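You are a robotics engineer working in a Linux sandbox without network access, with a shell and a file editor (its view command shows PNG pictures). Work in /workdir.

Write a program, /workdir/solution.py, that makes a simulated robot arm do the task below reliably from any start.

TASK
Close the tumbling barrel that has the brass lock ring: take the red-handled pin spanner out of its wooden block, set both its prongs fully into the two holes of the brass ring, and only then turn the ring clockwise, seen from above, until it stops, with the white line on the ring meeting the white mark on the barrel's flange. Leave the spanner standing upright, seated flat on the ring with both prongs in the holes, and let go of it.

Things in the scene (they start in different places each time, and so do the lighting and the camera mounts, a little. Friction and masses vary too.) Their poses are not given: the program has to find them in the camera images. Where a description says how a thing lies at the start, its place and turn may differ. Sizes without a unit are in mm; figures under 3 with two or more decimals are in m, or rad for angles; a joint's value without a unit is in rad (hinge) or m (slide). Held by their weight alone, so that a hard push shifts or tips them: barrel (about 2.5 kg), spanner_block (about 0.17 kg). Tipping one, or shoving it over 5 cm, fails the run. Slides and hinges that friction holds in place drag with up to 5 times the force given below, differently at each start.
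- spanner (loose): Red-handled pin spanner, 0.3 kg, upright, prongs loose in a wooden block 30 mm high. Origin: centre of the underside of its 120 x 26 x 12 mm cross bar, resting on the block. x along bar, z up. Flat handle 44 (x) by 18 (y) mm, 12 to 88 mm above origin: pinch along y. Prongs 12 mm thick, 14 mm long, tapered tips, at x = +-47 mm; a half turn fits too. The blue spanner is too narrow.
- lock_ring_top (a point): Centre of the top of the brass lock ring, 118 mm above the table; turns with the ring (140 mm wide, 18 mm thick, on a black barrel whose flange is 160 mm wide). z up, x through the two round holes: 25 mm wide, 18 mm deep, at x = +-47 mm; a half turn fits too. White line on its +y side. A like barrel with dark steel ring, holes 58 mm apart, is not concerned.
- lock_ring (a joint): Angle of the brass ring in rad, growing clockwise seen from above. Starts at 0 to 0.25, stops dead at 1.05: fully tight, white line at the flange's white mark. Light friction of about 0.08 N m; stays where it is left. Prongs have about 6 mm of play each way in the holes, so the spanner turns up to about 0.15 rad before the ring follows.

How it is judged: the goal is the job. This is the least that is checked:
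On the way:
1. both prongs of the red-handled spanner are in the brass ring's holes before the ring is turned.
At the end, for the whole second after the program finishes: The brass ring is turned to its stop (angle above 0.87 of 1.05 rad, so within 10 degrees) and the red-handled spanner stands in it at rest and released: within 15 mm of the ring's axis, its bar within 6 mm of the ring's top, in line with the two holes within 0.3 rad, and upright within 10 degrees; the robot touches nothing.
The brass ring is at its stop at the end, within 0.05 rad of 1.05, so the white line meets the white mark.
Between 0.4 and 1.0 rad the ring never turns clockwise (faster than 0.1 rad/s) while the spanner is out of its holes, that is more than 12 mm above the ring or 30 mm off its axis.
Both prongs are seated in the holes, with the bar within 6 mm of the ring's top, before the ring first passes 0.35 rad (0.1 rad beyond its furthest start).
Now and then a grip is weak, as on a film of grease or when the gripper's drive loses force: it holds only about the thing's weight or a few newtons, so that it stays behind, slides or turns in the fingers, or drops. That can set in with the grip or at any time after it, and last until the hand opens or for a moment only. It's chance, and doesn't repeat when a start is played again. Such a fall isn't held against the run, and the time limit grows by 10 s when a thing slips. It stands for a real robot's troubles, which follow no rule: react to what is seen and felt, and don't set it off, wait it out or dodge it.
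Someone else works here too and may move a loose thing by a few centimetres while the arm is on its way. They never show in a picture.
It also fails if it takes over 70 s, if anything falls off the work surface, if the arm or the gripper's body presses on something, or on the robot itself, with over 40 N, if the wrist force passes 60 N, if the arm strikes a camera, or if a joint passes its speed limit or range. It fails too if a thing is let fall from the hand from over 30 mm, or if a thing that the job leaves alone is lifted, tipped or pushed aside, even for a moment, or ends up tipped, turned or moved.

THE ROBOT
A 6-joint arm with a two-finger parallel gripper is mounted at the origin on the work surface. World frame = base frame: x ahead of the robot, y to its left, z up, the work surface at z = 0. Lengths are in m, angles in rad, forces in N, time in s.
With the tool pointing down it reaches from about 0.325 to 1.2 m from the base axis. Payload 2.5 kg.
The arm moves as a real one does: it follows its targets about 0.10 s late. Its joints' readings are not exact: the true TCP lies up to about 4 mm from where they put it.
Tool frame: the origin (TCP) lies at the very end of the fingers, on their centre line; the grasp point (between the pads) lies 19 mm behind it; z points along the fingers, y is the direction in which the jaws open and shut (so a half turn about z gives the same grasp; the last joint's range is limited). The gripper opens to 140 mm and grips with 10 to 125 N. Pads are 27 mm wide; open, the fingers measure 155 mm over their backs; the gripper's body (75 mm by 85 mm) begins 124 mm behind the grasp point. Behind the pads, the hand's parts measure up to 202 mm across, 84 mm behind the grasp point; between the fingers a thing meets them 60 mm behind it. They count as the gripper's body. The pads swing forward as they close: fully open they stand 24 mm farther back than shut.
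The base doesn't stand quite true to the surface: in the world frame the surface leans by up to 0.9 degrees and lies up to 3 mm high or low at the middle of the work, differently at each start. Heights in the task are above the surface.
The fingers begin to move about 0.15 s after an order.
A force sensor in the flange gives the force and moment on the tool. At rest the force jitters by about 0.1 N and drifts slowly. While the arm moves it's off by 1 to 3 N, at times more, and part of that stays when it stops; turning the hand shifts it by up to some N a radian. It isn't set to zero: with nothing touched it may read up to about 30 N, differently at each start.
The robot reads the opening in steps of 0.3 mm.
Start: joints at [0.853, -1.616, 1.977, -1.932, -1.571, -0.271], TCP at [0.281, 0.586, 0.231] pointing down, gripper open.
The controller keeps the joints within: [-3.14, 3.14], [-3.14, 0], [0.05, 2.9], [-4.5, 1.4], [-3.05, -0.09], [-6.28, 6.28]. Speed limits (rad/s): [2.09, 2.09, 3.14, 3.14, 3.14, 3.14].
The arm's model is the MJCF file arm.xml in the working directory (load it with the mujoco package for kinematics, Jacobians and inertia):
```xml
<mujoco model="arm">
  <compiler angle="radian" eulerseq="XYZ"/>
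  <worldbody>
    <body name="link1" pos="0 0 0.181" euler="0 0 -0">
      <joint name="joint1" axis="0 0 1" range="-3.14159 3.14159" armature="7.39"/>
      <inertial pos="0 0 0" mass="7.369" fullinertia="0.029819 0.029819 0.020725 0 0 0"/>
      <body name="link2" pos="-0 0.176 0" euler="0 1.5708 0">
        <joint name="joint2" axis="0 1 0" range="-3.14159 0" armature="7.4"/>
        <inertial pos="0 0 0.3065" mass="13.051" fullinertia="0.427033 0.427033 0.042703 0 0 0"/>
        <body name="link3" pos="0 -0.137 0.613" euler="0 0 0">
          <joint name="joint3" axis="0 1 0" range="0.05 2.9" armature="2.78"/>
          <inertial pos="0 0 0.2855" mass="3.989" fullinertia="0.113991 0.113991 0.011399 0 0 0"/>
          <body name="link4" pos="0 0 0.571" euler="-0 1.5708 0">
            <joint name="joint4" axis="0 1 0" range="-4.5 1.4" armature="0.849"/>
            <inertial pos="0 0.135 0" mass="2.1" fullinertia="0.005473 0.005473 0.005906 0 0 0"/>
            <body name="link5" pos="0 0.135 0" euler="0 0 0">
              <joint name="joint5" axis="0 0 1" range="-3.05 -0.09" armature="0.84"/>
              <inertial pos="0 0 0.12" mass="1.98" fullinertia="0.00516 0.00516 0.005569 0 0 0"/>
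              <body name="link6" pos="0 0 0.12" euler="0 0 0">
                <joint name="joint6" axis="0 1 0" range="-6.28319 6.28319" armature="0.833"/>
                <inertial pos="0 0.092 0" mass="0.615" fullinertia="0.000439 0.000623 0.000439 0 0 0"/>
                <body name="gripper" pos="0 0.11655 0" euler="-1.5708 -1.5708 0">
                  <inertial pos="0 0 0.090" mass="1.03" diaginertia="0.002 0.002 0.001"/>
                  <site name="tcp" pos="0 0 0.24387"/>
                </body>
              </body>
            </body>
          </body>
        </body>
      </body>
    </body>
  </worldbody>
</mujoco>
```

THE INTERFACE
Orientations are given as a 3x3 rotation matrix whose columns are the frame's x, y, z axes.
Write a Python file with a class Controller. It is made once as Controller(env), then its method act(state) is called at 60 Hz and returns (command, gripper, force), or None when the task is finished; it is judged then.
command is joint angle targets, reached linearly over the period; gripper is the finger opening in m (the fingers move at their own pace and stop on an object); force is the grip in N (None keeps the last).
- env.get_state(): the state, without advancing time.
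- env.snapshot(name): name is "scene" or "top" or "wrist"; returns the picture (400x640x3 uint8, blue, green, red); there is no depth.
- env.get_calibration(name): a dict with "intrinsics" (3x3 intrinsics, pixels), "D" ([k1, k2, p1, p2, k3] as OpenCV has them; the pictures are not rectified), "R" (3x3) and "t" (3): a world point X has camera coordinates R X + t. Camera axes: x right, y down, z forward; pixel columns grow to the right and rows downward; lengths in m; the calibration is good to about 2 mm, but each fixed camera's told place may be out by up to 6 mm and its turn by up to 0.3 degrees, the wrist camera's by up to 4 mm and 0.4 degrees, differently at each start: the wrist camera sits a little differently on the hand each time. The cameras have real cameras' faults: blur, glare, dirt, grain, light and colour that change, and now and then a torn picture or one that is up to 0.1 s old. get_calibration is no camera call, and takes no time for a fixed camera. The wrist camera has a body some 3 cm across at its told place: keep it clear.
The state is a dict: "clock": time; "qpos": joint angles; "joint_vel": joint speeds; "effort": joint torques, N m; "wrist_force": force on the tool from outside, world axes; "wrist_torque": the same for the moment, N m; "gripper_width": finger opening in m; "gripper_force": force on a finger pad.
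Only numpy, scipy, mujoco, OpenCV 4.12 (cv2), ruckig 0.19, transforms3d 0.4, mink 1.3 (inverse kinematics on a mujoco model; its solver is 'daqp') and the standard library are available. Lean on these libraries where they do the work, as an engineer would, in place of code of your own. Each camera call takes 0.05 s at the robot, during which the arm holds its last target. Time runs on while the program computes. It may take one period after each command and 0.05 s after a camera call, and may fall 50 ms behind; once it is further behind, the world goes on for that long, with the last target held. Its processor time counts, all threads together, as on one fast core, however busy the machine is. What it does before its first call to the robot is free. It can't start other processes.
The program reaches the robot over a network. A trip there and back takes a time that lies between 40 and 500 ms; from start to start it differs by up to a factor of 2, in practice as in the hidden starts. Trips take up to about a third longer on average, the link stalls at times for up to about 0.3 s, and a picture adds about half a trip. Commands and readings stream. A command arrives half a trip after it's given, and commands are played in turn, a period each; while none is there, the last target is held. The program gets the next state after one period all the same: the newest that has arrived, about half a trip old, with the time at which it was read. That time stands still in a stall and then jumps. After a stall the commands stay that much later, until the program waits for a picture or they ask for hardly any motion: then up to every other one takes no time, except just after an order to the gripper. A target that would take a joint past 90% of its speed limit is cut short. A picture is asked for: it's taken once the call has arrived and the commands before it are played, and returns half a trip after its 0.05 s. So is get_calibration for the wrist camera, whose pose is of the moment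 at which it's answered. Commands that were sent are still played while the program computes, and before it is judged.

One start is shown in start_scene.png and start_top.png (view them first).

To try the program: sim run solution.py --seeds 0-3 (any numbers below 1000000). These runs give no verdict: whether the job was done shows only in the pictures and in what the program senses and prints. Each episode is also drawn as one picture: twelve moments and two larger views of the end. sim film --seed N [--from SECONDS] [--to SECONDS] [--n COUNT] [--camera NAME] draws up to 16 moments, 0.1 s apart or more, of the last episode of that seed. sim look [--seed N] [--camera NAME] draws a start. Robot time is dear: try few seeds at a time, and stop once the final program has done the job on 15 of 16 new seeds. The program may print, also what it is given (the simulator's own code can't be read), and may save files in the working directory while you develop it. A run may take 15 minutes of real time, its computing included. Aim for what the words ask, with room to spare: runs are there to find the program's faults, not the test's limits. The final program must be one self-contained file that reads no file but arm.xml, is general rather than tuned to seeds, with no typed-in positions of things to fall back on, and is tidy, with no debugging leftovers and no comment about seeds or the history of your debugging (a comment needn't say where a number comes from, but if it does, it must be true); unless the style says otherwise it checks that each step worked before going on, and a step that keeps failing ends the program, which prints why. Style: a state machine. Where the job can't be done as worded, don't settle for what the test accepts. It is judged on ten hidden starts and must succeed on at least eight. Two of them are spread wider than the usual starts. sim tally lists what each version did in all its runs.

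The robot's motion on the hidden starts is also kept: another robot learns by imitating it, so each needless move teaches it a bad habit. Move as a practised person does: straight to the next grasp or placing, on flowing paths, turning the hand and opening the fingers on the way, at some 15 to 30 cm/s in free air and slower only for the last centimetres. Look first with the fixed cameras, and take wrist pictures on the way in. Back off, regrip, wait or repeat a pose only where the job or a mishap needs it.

```bash
cd /workdir; ls -la; cat arm.xml | head -5; sim --help; nproc; python -V
```

View /workdir/start_scene.png

View /workdir/start_top.png

```text
total 720
drwxr-xr-x  3 agent agent   4096 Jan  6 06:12 .
drwxr-xr-x 23 root  root    4096 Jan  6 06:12 ..
-rw-r--r--  1 agent agent   1916 Jan  1  1970 arm.xml
drwxr-xr-x  2 agent agent   4096 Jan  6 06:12 pics
-rw-r--r--  1 agent agent 392598 Jan  1  1970 start_scene.png
-rw-r--r--  1 agent agent 324435 Jan  1  1970 start_top.png
<mujoco model="arm">
  <compiler angle="radian" eulerseq="XYZ"/>
  <worldbody>
    <body name="link1" pos="0 0 0.181" euler="0 0 -0">
      <joint name="joint1" axis="0 0 1" range="-3.14159 3.14159" armature="7.39"/>
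usage: sim [-h] {run,look,film,tally} ...

positional arguments:
  {run,look,film,tally}

options:
  -h, --help            show this help message and exit
4
Python 3.13.15
```

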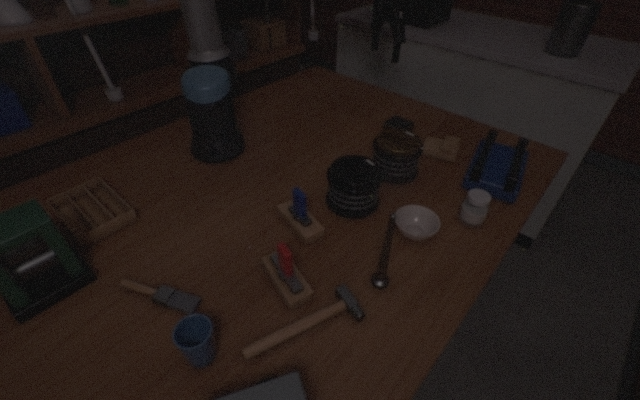

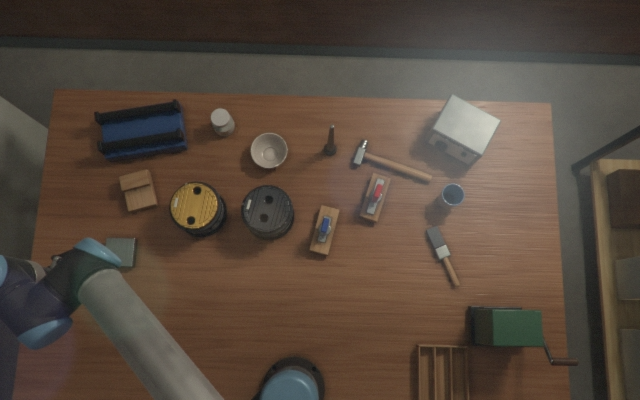

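```bash
cd /workdir; for c in run look film tally; do sim $c --help; done; ls pics; sim tally
```

```text
usage: sim run [-h] [--seeds SEEDS] [--film] program

positional arguments:
  program

options:
  -h, --help     show this help message and exit
  --seeds SEEDS
  --film
usage: sim look [-h] [--seed SEED] [--camera CAMERA]

options:
  -h, --help       show this help message and exit
  --seed SEED
  --camera CAMERA
usage: sim film [-h] [--seed SEED] [--from START] [--to STOP] [--n N]
                [--camera CAMERA]

options:
  -h, --help       show this help message and exit
  --seed SEED
  --from START
  --to STOP
  --n N
  --camera CAMERA
usage: sim tally [-h] [program]

positional arguments:
  program

options:
  -h, --help  show this help message and exit
no runs yet
```

```bash
cd /workdir; for s in 0 1 2 3 4 5; do sim look --seed $s --camera top; done; sim look --seed 0 --camera wrist; sim look --seed 0; ls -la pics
```

```text
picture: /workdir/pics/look_1.png
picture: /workdir/pics/look_2.png
picture: /workdir/pics/look_3.png
picture: /workdir/pics/look_4.png
picture: /workdir/pics/look_5.png
picture: /workdir/pics/look_6.png
picture: /workdir/pics/look_7.png
picture: /workdir/pics/look_8.png
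total 2720
drwxr-xr-x 2 agent agent   4096 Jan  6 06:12 .
drwxr-xr-x 3 agent agent   4096 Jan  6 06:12 ..
-rw-r--r-- 1 agent agent 316163 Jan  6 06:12 look_1.png
-rw-r--r-- 1 agent agent 320025 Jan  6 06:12 look_2.png
-rw-r--r-- 1 agent agent 393720 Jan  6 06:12 look_3.png
-rw-r--r-- 1 agent agent 335929 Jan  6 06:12 look_4.png
-rw-r--r-- 1 agent agent 318754 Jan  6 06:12 look_5.png
-rw-r--r-- 1 agent agent 317320 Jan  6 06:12 look_6.png
-rw-r--r-- 1 agent agent 373499 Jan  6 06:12 look_7.png
-rw-r--r-- 1 agent agent 377909 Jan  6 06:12 look_8.png
```

```bash
cd /workdir; cat > mont.py <<'E'
import cv2,sys,numpy as np
out,n=sys.argv[1],int(sys.argv[2]); ims=[cv2.imread(f) for f in sys.argv[3:]]
while len(ims)%n: ims.append(np.zeros_like(ims[0]))
cv2.imwrite(out,np.vstack([np.hstack(ims[i:i+n]) for i in range(0,len(ims),n)]))
E
python mont.py m.png 2 pics/look_[1-8].png
```

View /workdir/m.png

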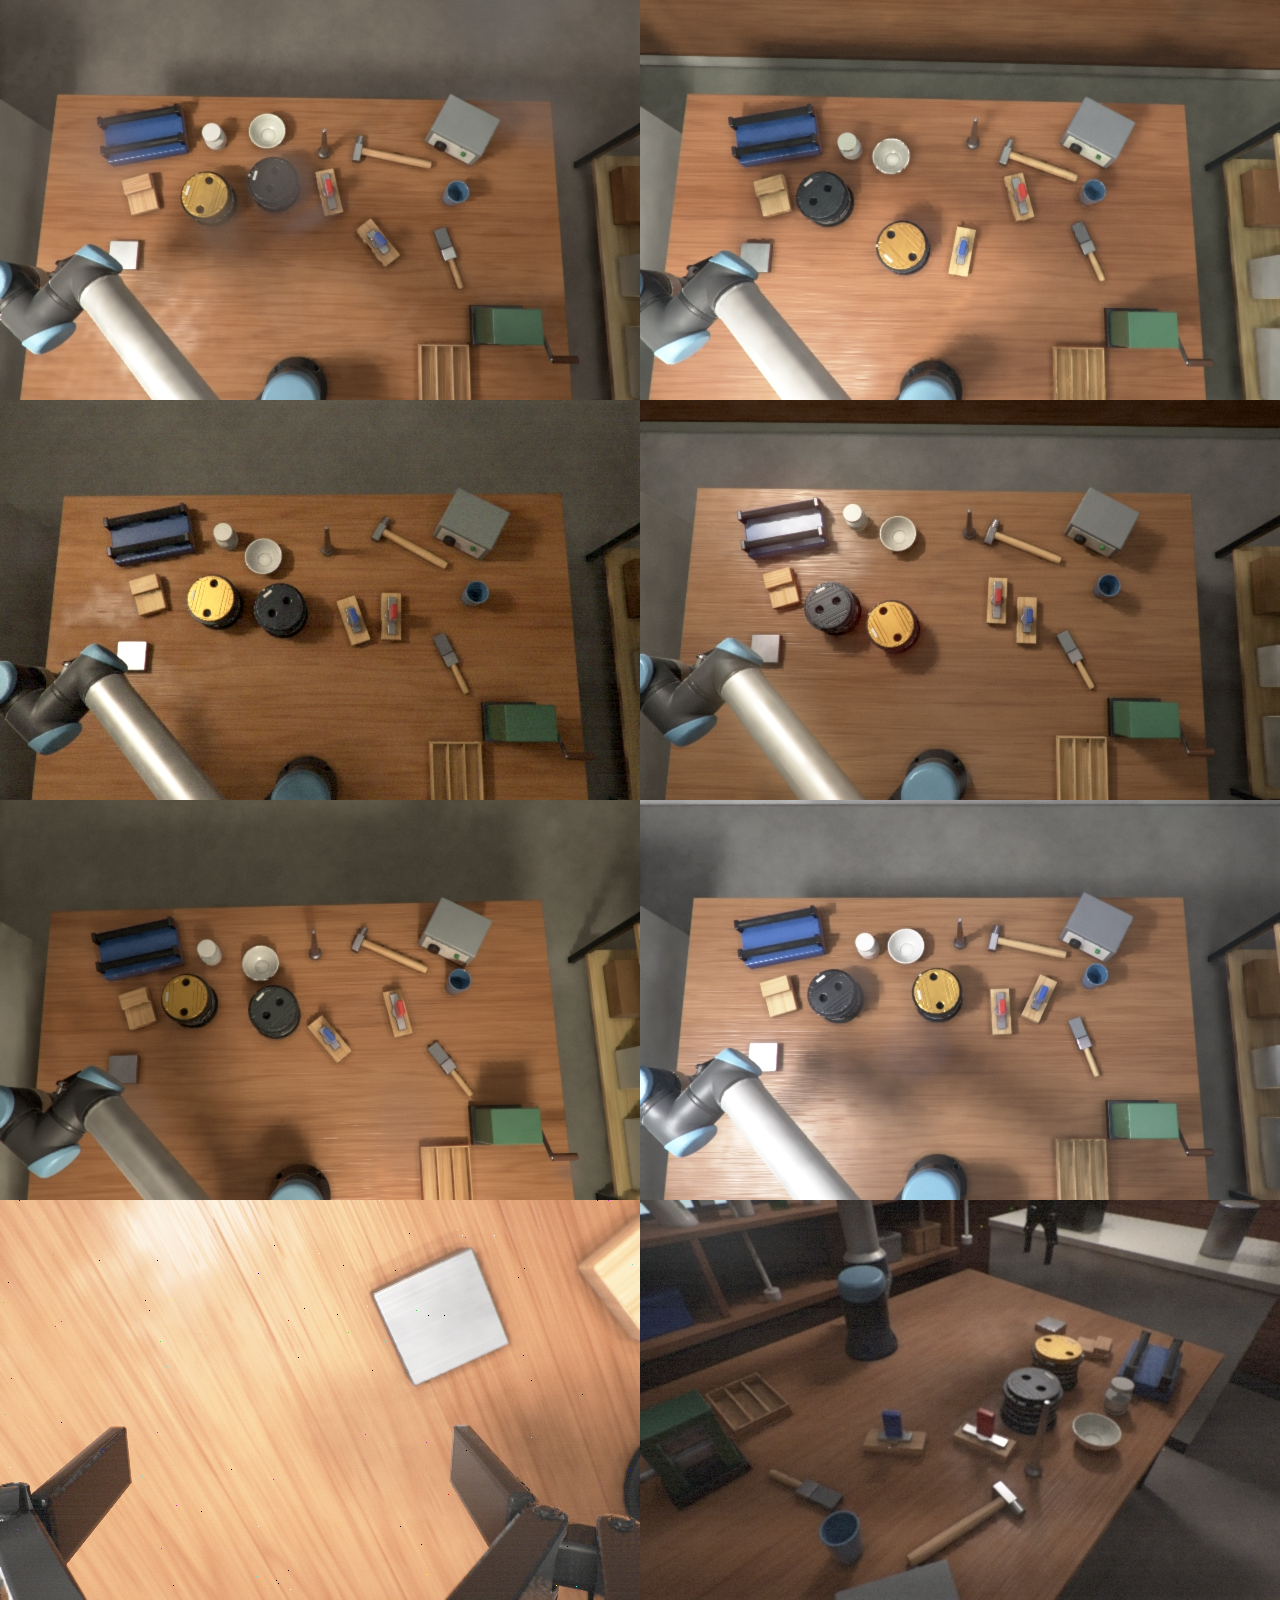

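```bash
cd /workdir; mkdir -p d; cat > probe0.py <<'E'
import numpy as np, pickle, time, os
np.set_printoptions(precision=4,suppress=True)
class Controller:
    def __init__(s,env):
        s.env=env; s.n=0
        out={}
        print(env.get_state())
        for c in ("top","scene","wrist"):
            t=env.get_state()["clock"]
            im=env.snapshot(c); t1=env.get_state()["clock"]; cal=env.get_calibration(c)
            print(c,t,t1,env.get_state()["clock"],cal, -np.array(cal["R"]).T@np.array(cal["t"]))
            out[c]=(im,cal)
        out["state"]=env.get_state()
        s.q=np.array(out["state"]["qpos"])
        pickle.dump(out,open("/workdir/d/p0_%d.pkl"%len(os.listdir("/workdir/d")),"wb"))
    def act(s,st):
        s.n+=1
        print(round(st["clock"],3),end=" ")
        if s.n>40: return None
        return s.q,0.14,None
E
sim run probe0.py --seeds 0-1; ls d
```

```text
seed 0: ran (2.83 s)
  peaks (forces smoothed over 0.04 s; joint_speed as a share of its limit): {'wrist_N': 0.04, 'joint_speed': 0.0}
  printed:
    {'clock': 0.0, 'qpos': array([ 0.853 , -1.6163,  1.9774, -1.9319, -1.5708, -0.271 ]), 'joint_vel': array([ 0.0004, -0.0003, -0.0009, -0.0002, -0.0006, -0.0002]), 'effort': array([ -0.0302, -40.3568, -44.5433,  -4.2528,  -0.0144,   0.0038]), 'wrist_force': array([  5.4799,  10.3566, -17.336 ]), 'wrist_torque': array([ 0.2431, -0.3147, -0.1096]), 'gripper_force': 0.0, 'gripper_width': 0.140112}
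    top 0.0 0.1583 0.1583 {'intrinsics': array([[512.1111,   0.    , 324.9444],
           [  0.    , 512.1111, 211.9444],
           [  0.    ,   0.    ,   1.    ]]), 'D': array([-0.0057,  0.    ,  0.    ,  0.    ,  0.    ]), 'R': array([[ 0.0109, -0.9999, -0.0068],
           [-0.9822, -0.0094, -0.1876],
           [ 0.1875,  0.0088, -0.9822]]), 't': array([-0.0874,  0.5427,  1.5825])} [ 0.2372 -0.0961  1.6556]
    scene 0.1583 0.4 0.4 {'intrinsics': array([[358.1667,   0.    , 320.3333],
           [  0.    , 358.    , 199.8333],
           [  0.    ,   0.    ,   1.    ]]), 'D': array([-0.028 ,  0.0185,  0.    ,  0.    ,  0.    ]), 'R': array([[ 0.7267,  0.6869,  0.01  ],
           [ 0.4383, -0.4524, -0.7767],
           [-0.529 ,  0.5688, -0.6298]]), 't': array([-0.3239, -0.1864,  1.3141])} [ 1.0123 -0.6093  0.6861]
    wrist 0.4 0.6167 0.7167 {'intrinsics': array([[489.59,   0.  , 316.41],
           [  0.  , 489.59, 177.19],
           [  0.  ,   0.  ,   1.  ]]), 'D': array([0., 0., 0., 0., 0.]), 'R': array([[ 0.9017, -0.4323, -0.0007],
           [-0.4187, -0.8738,  0.2472],
           [-0.1075, -0.2226, -0.969 ]]), 't': array([-0.0113,  0.5975,  0.6222])} [0.3272 0.6557 0.4551]
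    0.717 0.717 0.717 0.767 0.783 0.817 0.833 0.833 0.85 0.867 0.883 0.9 0.925 0.942 0.967 0.983 1.0 1.017 1.025 1.033 1.05 1.067 1.092 1.117 1.133 1.15 1.158 1.175 1.2 1.217 1.225 1.233 1.25 1.267 1.3 1.308 1.317 1.333 1.358 1.375 1.392 
seed 1: ran (3.0 s)
  peaks (forces smoothed over 0.04 s; joint_speed as a share of its limit): {'wrist_N': 0.03, 'joint_speed': 0.0}
  printed:
    {'clock': 0.0, 'qpos': array([ 0.853 , -1.6163,  1.9774, -1.9319, -1.5708, -0.271 ]), 'joint_vel': array([-0.0002,  0.0001, -0.001 ,  0.0002,  0.0006,  0.0007]), 'effort': array([ -0.6558, -39.1773, -44.8002,  -4.2861,  -0.0113,   0.009 ]), 'wrist_force': array([ 1.4937, -9.9985, -4.4737]), 'wrist_torque': array([-0.0921,  0.0521, -0.1247]), 'gripper_force': 0.0, 'gripper_width': 0.140112}
    top 0.0 0.1917 0.1917 {'intrinsics': array([[512.1111,   0.    , 324.9444],
           [  0.    , 512.1111, 211.9444],
           [  0.    ,   0.    ,   1.    ]]), 'D': array([-0.0057,  0.    ,  0.    ,  0.    ,  0.    ]), 'R': array([[ 0.0143, -0.9997,  0.02  ],
           [-0.9835, -0.0177, -0.18  ],
           [ 0.1803, -0.0171, -0.9835]]), 't': array([-0.0968,  0.5462,  1.5639])} [ 0.2565 -0.0603  1.6383]
    scene 0.1917 0.4667 0.4667 {'intrinsics': array([[358.1667,   0.    , 320.3333],
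           [  0.    , 358.    , 199.8333],
           [  0.    ,   0.    ,   1.    ]]), 'D': array([-0.028 ,  0.0185,  0.    ,  0.    ,  0.    ]), 'R': array([[ 0.7501,  0.6608, -0.0242],
           [ 0.4226, -0.5072, -0.7511],
           [-0.5086,  0.5532, -0.6598]]), 't': array([-0.3524, -0.207 ,  1.2836])} [ 1.0047 -0.5822  0.6829]
    wrist 0.4667 0.7333 0.8917 {'intrinsics': array([[489.59,   0.  , 316.41],
           [  0.  , 489.59, 177.19],
           [  0.  ,   0.  ,   1.  ]]), 'D': array([0., 0., 0., 0., 0.]), 'R': array([[ 0.9017, -0.4323, -0.0007],
           [-0.4187, -0.8738,  0.2472],
           [-0.1075, -0.2226, -0.969 ]]), 't': array([-0.0113,  0.5975,  0.6222])} [0.3272 0.6557 0.4551]
    0.892 0.908 0.925 0.95 0.967 0.983 1.0 1.017 1.033 1.05 1.067 1.075 1.092 1.108 1.125 1.142 1.158 1.175 1.183 1.2 1.217 1.258 1.275 1.283 1.3 1.317 1.325 1.342 1.358 1.375 1.392 1.408 1.433 1.45 1.467 1.467 1.467 1.525 1.542 1.558 1.567 
seed 0 drawn, picture: /workdir/pics/film_2_0.png
seed 1 drawn, picture: /workdir/pics/film_2_1.png
2 run
p0_0.pkl
p0_1.pkl
```

```bash
cd /workdir; mkdir -p tops; for s in $(seq 0 39); do f=$(sim look --seed $s --camera top | awk '{print $2}'); mv $f tops/t$s.png; done
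python - <<'E'
import cv2,numpy as np,pickle,mujoco
ims=[cv2.imread(f"tops/t{i}.png")[140:290,140:450] for i in range(40)]
cv2.imwrite("m.png",np.vstack([np.hstack(ims[i:i+5]) for i in range(0,40,5)]))
o=pickle.load(open("d/p0_0.pkl","rb"))
m=mujoco.MjModel.from_xml_path("arm.xml");d=mujoco.MjData(m);d.qpos[:]=o["state"]["qpos"];mujoco.mj_forward(m,d)
R=d.site_xmat[0].reshape(3,3);p=d.site_xpos[0];c=o["wrist"][1]
np.set_printoptions(precision=4,suppress=True)
print(R,p);print(R.T@c["R"].T,R.T@(-c["R"].T@c["t"]-p))
E
```

View /workdir/m.png

```text
[[ 0.4321  0.9018  0.    ]
 [ 0.9018 -0.4321 -0.    ]
 [-0.      0.     -1.    ]] [0.2809 0.5862 0.2312]
[[-0.0003 -0.969  -0.2472]
 [ 1.     -0.0001 -0.0008]
 [ 0.0007 -0.2472  0.969 ]] [ 0.0828  0.0118 -0.2239]
```

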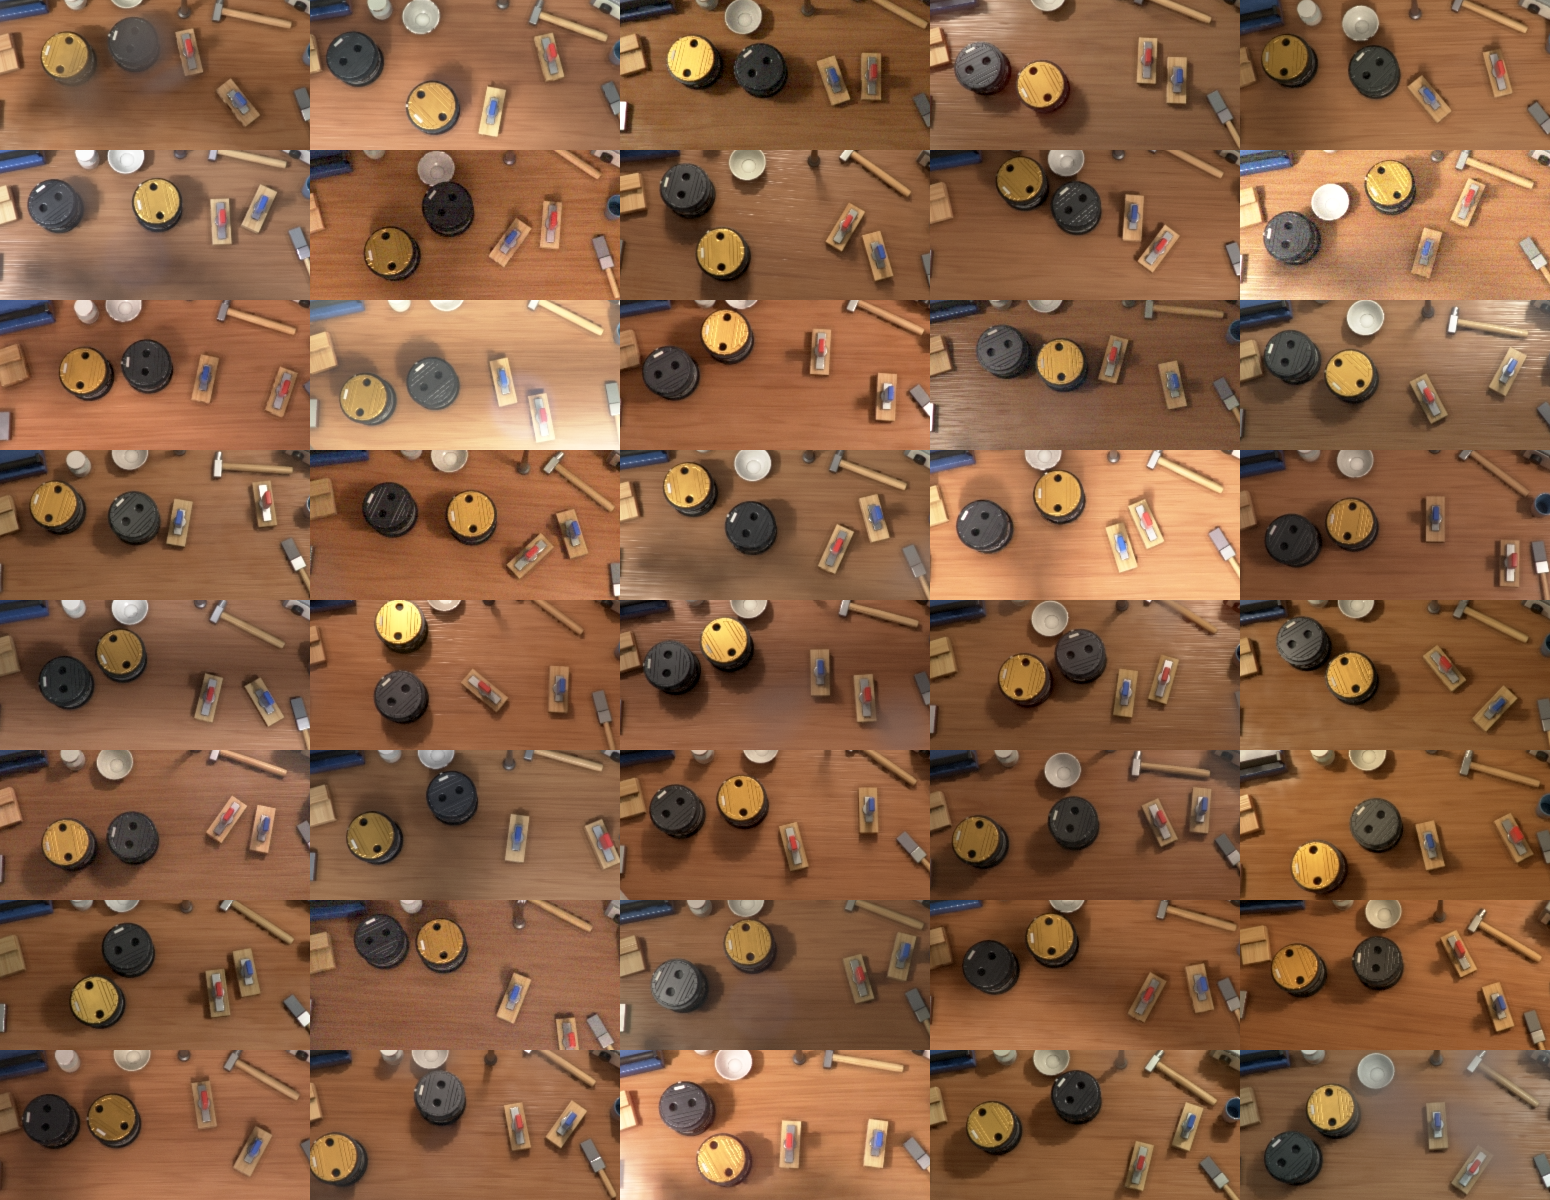

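```bash
cd /workdir; cat > top.py <<'E'
import cv2,numpy as np
class View:
    def __init__(s,img,K,D,R,t):
        s.img=img; s.K=np.array(K,float); s.D=np.array(D,float); s.R=np.array(R,float); s.t=np.array(t,float); s.eye=-s.R.T@s.t
    def project(s,P):
        c=np.asarray(P)@s.R.T+s.t
        xy=c[...,:2]/c[...,2:]; r2=(xy**2).sum(-1,keepdims=True)
        xy=xy*(1+r2*(s.D[0]+r2*s.D[1]))
        return xy*np.diag(s.K)[:2]+s.K[:2,2]
    def sample(s,im,P):
        uv=s.project(P).astype(np.float32)
        return cv2.remap(im,uv,None,cv2.INTER_LINEAR,borderMode=cv2.BORDER_REPLICATE)
def grid(x0,x1,y0,y1,z,step):
    X,Y=np.meshgrid(np.arange(x0,x1,step),np.arange(y0,y1,step),indexing="ij")
    return np.dstack([X,Y,np.full_like(X,z)])
def feats(img):
    L=np.log(cv2.GaussianBlur(img.astype(np.float32),(0,0),0.7)+12)
    b,g,r=cv2.split(L)
    return dict(red=(r-g)-np.abs(g-b), warm=r-b, lum=(r+g)/2, yellow=(g-b)-(r-g))
def find_ring(v,f):
    G=grid(.3,1.0,-.6,.6,.118,.003)
    lum=v.sample(f["lum"],G); yel=v.sample(f["yellow"],G)
    a=np.arange(-26,27)*.003; X,Y=np.meshgrid(a,a,indexing="ij"); rr=np.hypot(X,Y)
    best=[]
    disc=(rr<.065).astype(np.float32); rim=((rr>.072)&(rr<.079)).astype(np.float32)
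    ys=cv2.filter2D(yel,-1,disc/disc.sum()-rim/rim.sum())
    hs=(rr<.010).astype(np.float32); ha=((rr>.015)&(rr<.021)).astype(np.float32)
    hole=cv2.filter2D(lum,-1,ha/ha.sum()-hs/hs.sum())
    i,j=np.unravel_index(ys.argmax(),ys.shape)
    for di in range(-3,4):
      for dj in range(-3,4):
        an=np.radians(np.arange(-90,90,2.)); o=np.c_[np.cos(an),np.sin(an)]*.047/.003
        c=np.array([i+di,j+dj])
        s=[cv2.remap(hole,(c+k*o)[None,:,::-1].astype(np.float32),None,cv2.INTER_LINEAR)[0] for k in(1,-1)]
        sc=s[0]+s[1]; k=sc.argmax(); best.append((sc[k],*G[c[0],c[1],:2],an[k]))
    return max(best),ys.max()
def find_sp(v,f):
    G=grid(.3,1.0,-.6,.6,.09,.003)
    red=v.sample(f["red"],G); red=cv2.GaussianBlur(red,(0,0),2)-cv2.GaussianBlur(red,(0,0),10)
    i,j=np.unravel_index(red.argmax(),red.shape); c=G[i,j]
    an=np.radians(np.arange(-90,90,3.)); d=np.arange(-.009,.0091,.003)
    A,DX,DY=[a.ravel() for a in np.meshgrid(an,d,d)]
    def pts(L):
        L=np.array(L); cs,sn=np.cos(A)[:,None],np.sin(A)[:,None]
        return np.dstack([c[0]+DX[:,None]+cs*L[:,0]-sn*L[:,1],c[1]+DY[:,None]+sn*L[:,0]+cs*L[:,1],0*cs+L[:,2]])
    bar=[(x,y,.042) for x in(-.054,-.046,-.038,.038,.046,.054) for y in(-.007,.007)]
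    blk=[(x,y,.03) for x in(-.054,-.046,-.038,.038,.046,.054) for y in(-.022,.022)]
    h=[(x,0,z) for x in(-.016,0,.016) for z in(.06,.09,.115)]
    sc=v.sample(f["warm"],pts(blk)).mean(1)-v.sample(f["warm"],pts(bar)).mean(1)+.5*v.sample(f["red"],pts(h)).mean(1)
    k=sc.argmax()
    return (sc[k],c[0]+DX[k],c[1]+DY[k],A[k]),red.max()
if __name__=="__main__":
    import pickle,time
    c=pickle.load(open("d/p0_0.pkl","rb"))["top"][1]; ims=[]
    for i in range(40):
        im=cv2.imread(f"tops/t{i}.png"); v=View(im,c["intrinsics"],c["D"],c["R"],c["t"]); t=time.time(); f=feats(im)
        r=find_ring(v,f); s=find_sp(v,f); print(i,np.round([*r[0],r[1],*s[0],s[1],time.time()-t],2))
        for (_,x,y,a),z,l in((r[0],.118,.047),(s[0],.042,.06)):
            p=v.project([[x+k*l*np.cos(a),y+k*l*np.sin(a),z] for k in(1,-1)]); cv2.line(im,*[tuple(int(u*16) for u in q) for q in p],(0,255,0),1,cv2.LINE_AA,4)
        ims.append(im[140:290,140:450])
    cv2.imwrite("m.png",np.vstack([np.hstack(ims[i:i+5]) for i in range(0,40,5)]))
E
python top.py
```

View /workdir/m.png

```text
0 [ 1.25  0.58  0.29 -0.24  0.2   0.64  0.62 -0.09  0.21  0.55  0.08]
1 [ 1.7   0.43  0.11  0.8   0.23  0.73  0.6  -0.26  0.26  0.57  0.06]
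2 [ 2.41  0.57  0.27 -0.17  0.31  0.79  0.54 -0.29  0.    0.63  0.06]
3 [ 2.1   0.49  0.15  0.52  0.42  0.69  0.59 -0.19 -0.05  0.57  0.06]
4 [ 2.13  0.58  0.35  0.    0.27  0.78  0.55 -0.31  0.26  0.54  0.06]
5 [ 2.02  0.6   0.01  0.24  0.27  0.68  0.56 -0.2   0.05  0.57  0.06]
6 [ 2.39  0.44  0.24  0.24  0.25  0.73  0.55 -0.26 -0.05  0.65  0.06]
7 [ 2.68  0.44  0.17  0.07  0.26  0.75  0.54 -0.21 -0.52  0.57  0.06]
8 [ 2.46  0.67  0.22  0.77  0.27  0.79  0.47 -0.22 -0.63  0.61  0.06]
9 [ 1.91  0.65  0.03  0.59  0.32  0.6   0.62 -0.22 -0.42  0.49  0.07]
10 [ 2.17  0.53  0.23 -0.14  0.29  0.83  0.49 -0.39 -0.31  0.54  0.07]
11 [ 1.15  0.45  0.32 -0.17  0.2   0.33  0.41 -0.23  0.21  0.26  0.06]
12 [ 2.46  0.66  0.17 -0.1   0.28  0.71  0.62 -0.13 -0.05  0.51  0.07]
13 [ 1.88  0.56  0.09  0.1   0.27  0.73  0.59 -0.07 -0.26  0.54  0.07]
14 [ 2.15  0.53  0.15  0.87  0.25  0.72  0.47 -0.09  0.47  0.54  0.07]
15 [ 1.91  0.59  0.32 -0.24  0.25  0.7   0.61 -0.34  0.16  0.4   0.06]
16 [ 2.19  0.56 -0.01  0.14  0.27  0.78  0.44 -0.19 -0.84  0.58  0.06]
17 [ 2.21  0.65  0.29  0.21  0.23  0.73  0.47 -0.18 -0.42  0.65  0.07]
18 [ 2.17  0.62  0.1   0.    0.25  0.62  0.55 -0.18  0.42  0.47  0.07]
19 [ 2.07  0.53  0.15 -0.14  0.26  0.66  0.42 -0.35 -0.05  0.4   0.07]
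20 [ 2.19  0.59  0.12  0.49  0.25  0.77  0.47 -0.16 -0.26  0.6   0.06]
21 [ 1.75  0.69  0.22  0.    0.31  0.75  0.49 -0.05  0.89  0.5   0.07]
22 [ 2.61  0.63  0.17  0.59  0.32  0.7   0.47 -0.27  0.05  0.56  0.07]
23 [ 1.17  0.51  0.2  -0.17  0.38  0.34  0.44  0.18 -0.89  0.47  0.06]
24 [ 2.3   0.52  0.15  0.45  0.23  0.73  0.56 -0.14  0.68  0.64  0.07]
25 [ 2.05  0.47  0.28  0.24  0.31  0.7   0.56 -0.22 -0.63  0.52  0.07]
26 [ 2.12  0.49  0.3   0.52  0.28  0.78  0.48 -0.43  0.37  0.64  0.07]
27 [ 2.37  0.61  0.12  0.21  0.32  0.81  0.47 -0.04  0.26  0.57  0.06]
28 [ 2.19  0.47  0.34 -0.21  0.28  0.64  0.55 -0.22  0.42  0.5   0.07]
29 [ 1.29  0.4   0.24  0.14  0.31  0.78  0.5  -0.37  0.47  0.68  0.07]
30 [ 2.9   0.44  0.19  0.38  0.23  0.78  0.48 -0.19  0.1   0.59  0.07]
31 [ 2.14  0.63  0.09  0.28  0.25  0.69  0.33 -0.31  0.1   0.49  0.06]
32 [ 1.58  0.62  0.1   0.17  0.27  0.62  0.53 -0.25  0.26  0.52  0.07]
33 [ 0.73  0.63  0.1  -0.42  0.21  0.78  0.47 -0.19 -0.47  0.61  0.07]
34 [ 2.29  0.55  0.32  0.45  0.25  0.69  0.61 -0.19  0.47  0.53  0.06]
35 [ 2.18  0.54  0.14  0.98  0.26  0.74  0.61 -0.14  0.16  0.56  0.06]
36 [ 1.89  0.42  0.41  0.28  0.22  0.74  0.54 -0.15  0.21  0.51  0.07]
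37 [ 1.5   0.42  0.17  0.52  0.38  0.71  0.48 -0.03 -0.05  0.59  0.07]
38 [ 2.46  0.52  0.3   0.59  0.28  0.74  0.41 -0.16 -0.26  0.58  0.07]
39 [ 2.25  0.58  0.21  0.14  0.21  0.51  0.4  -0.23 -0.63  0.38  0.07]
```

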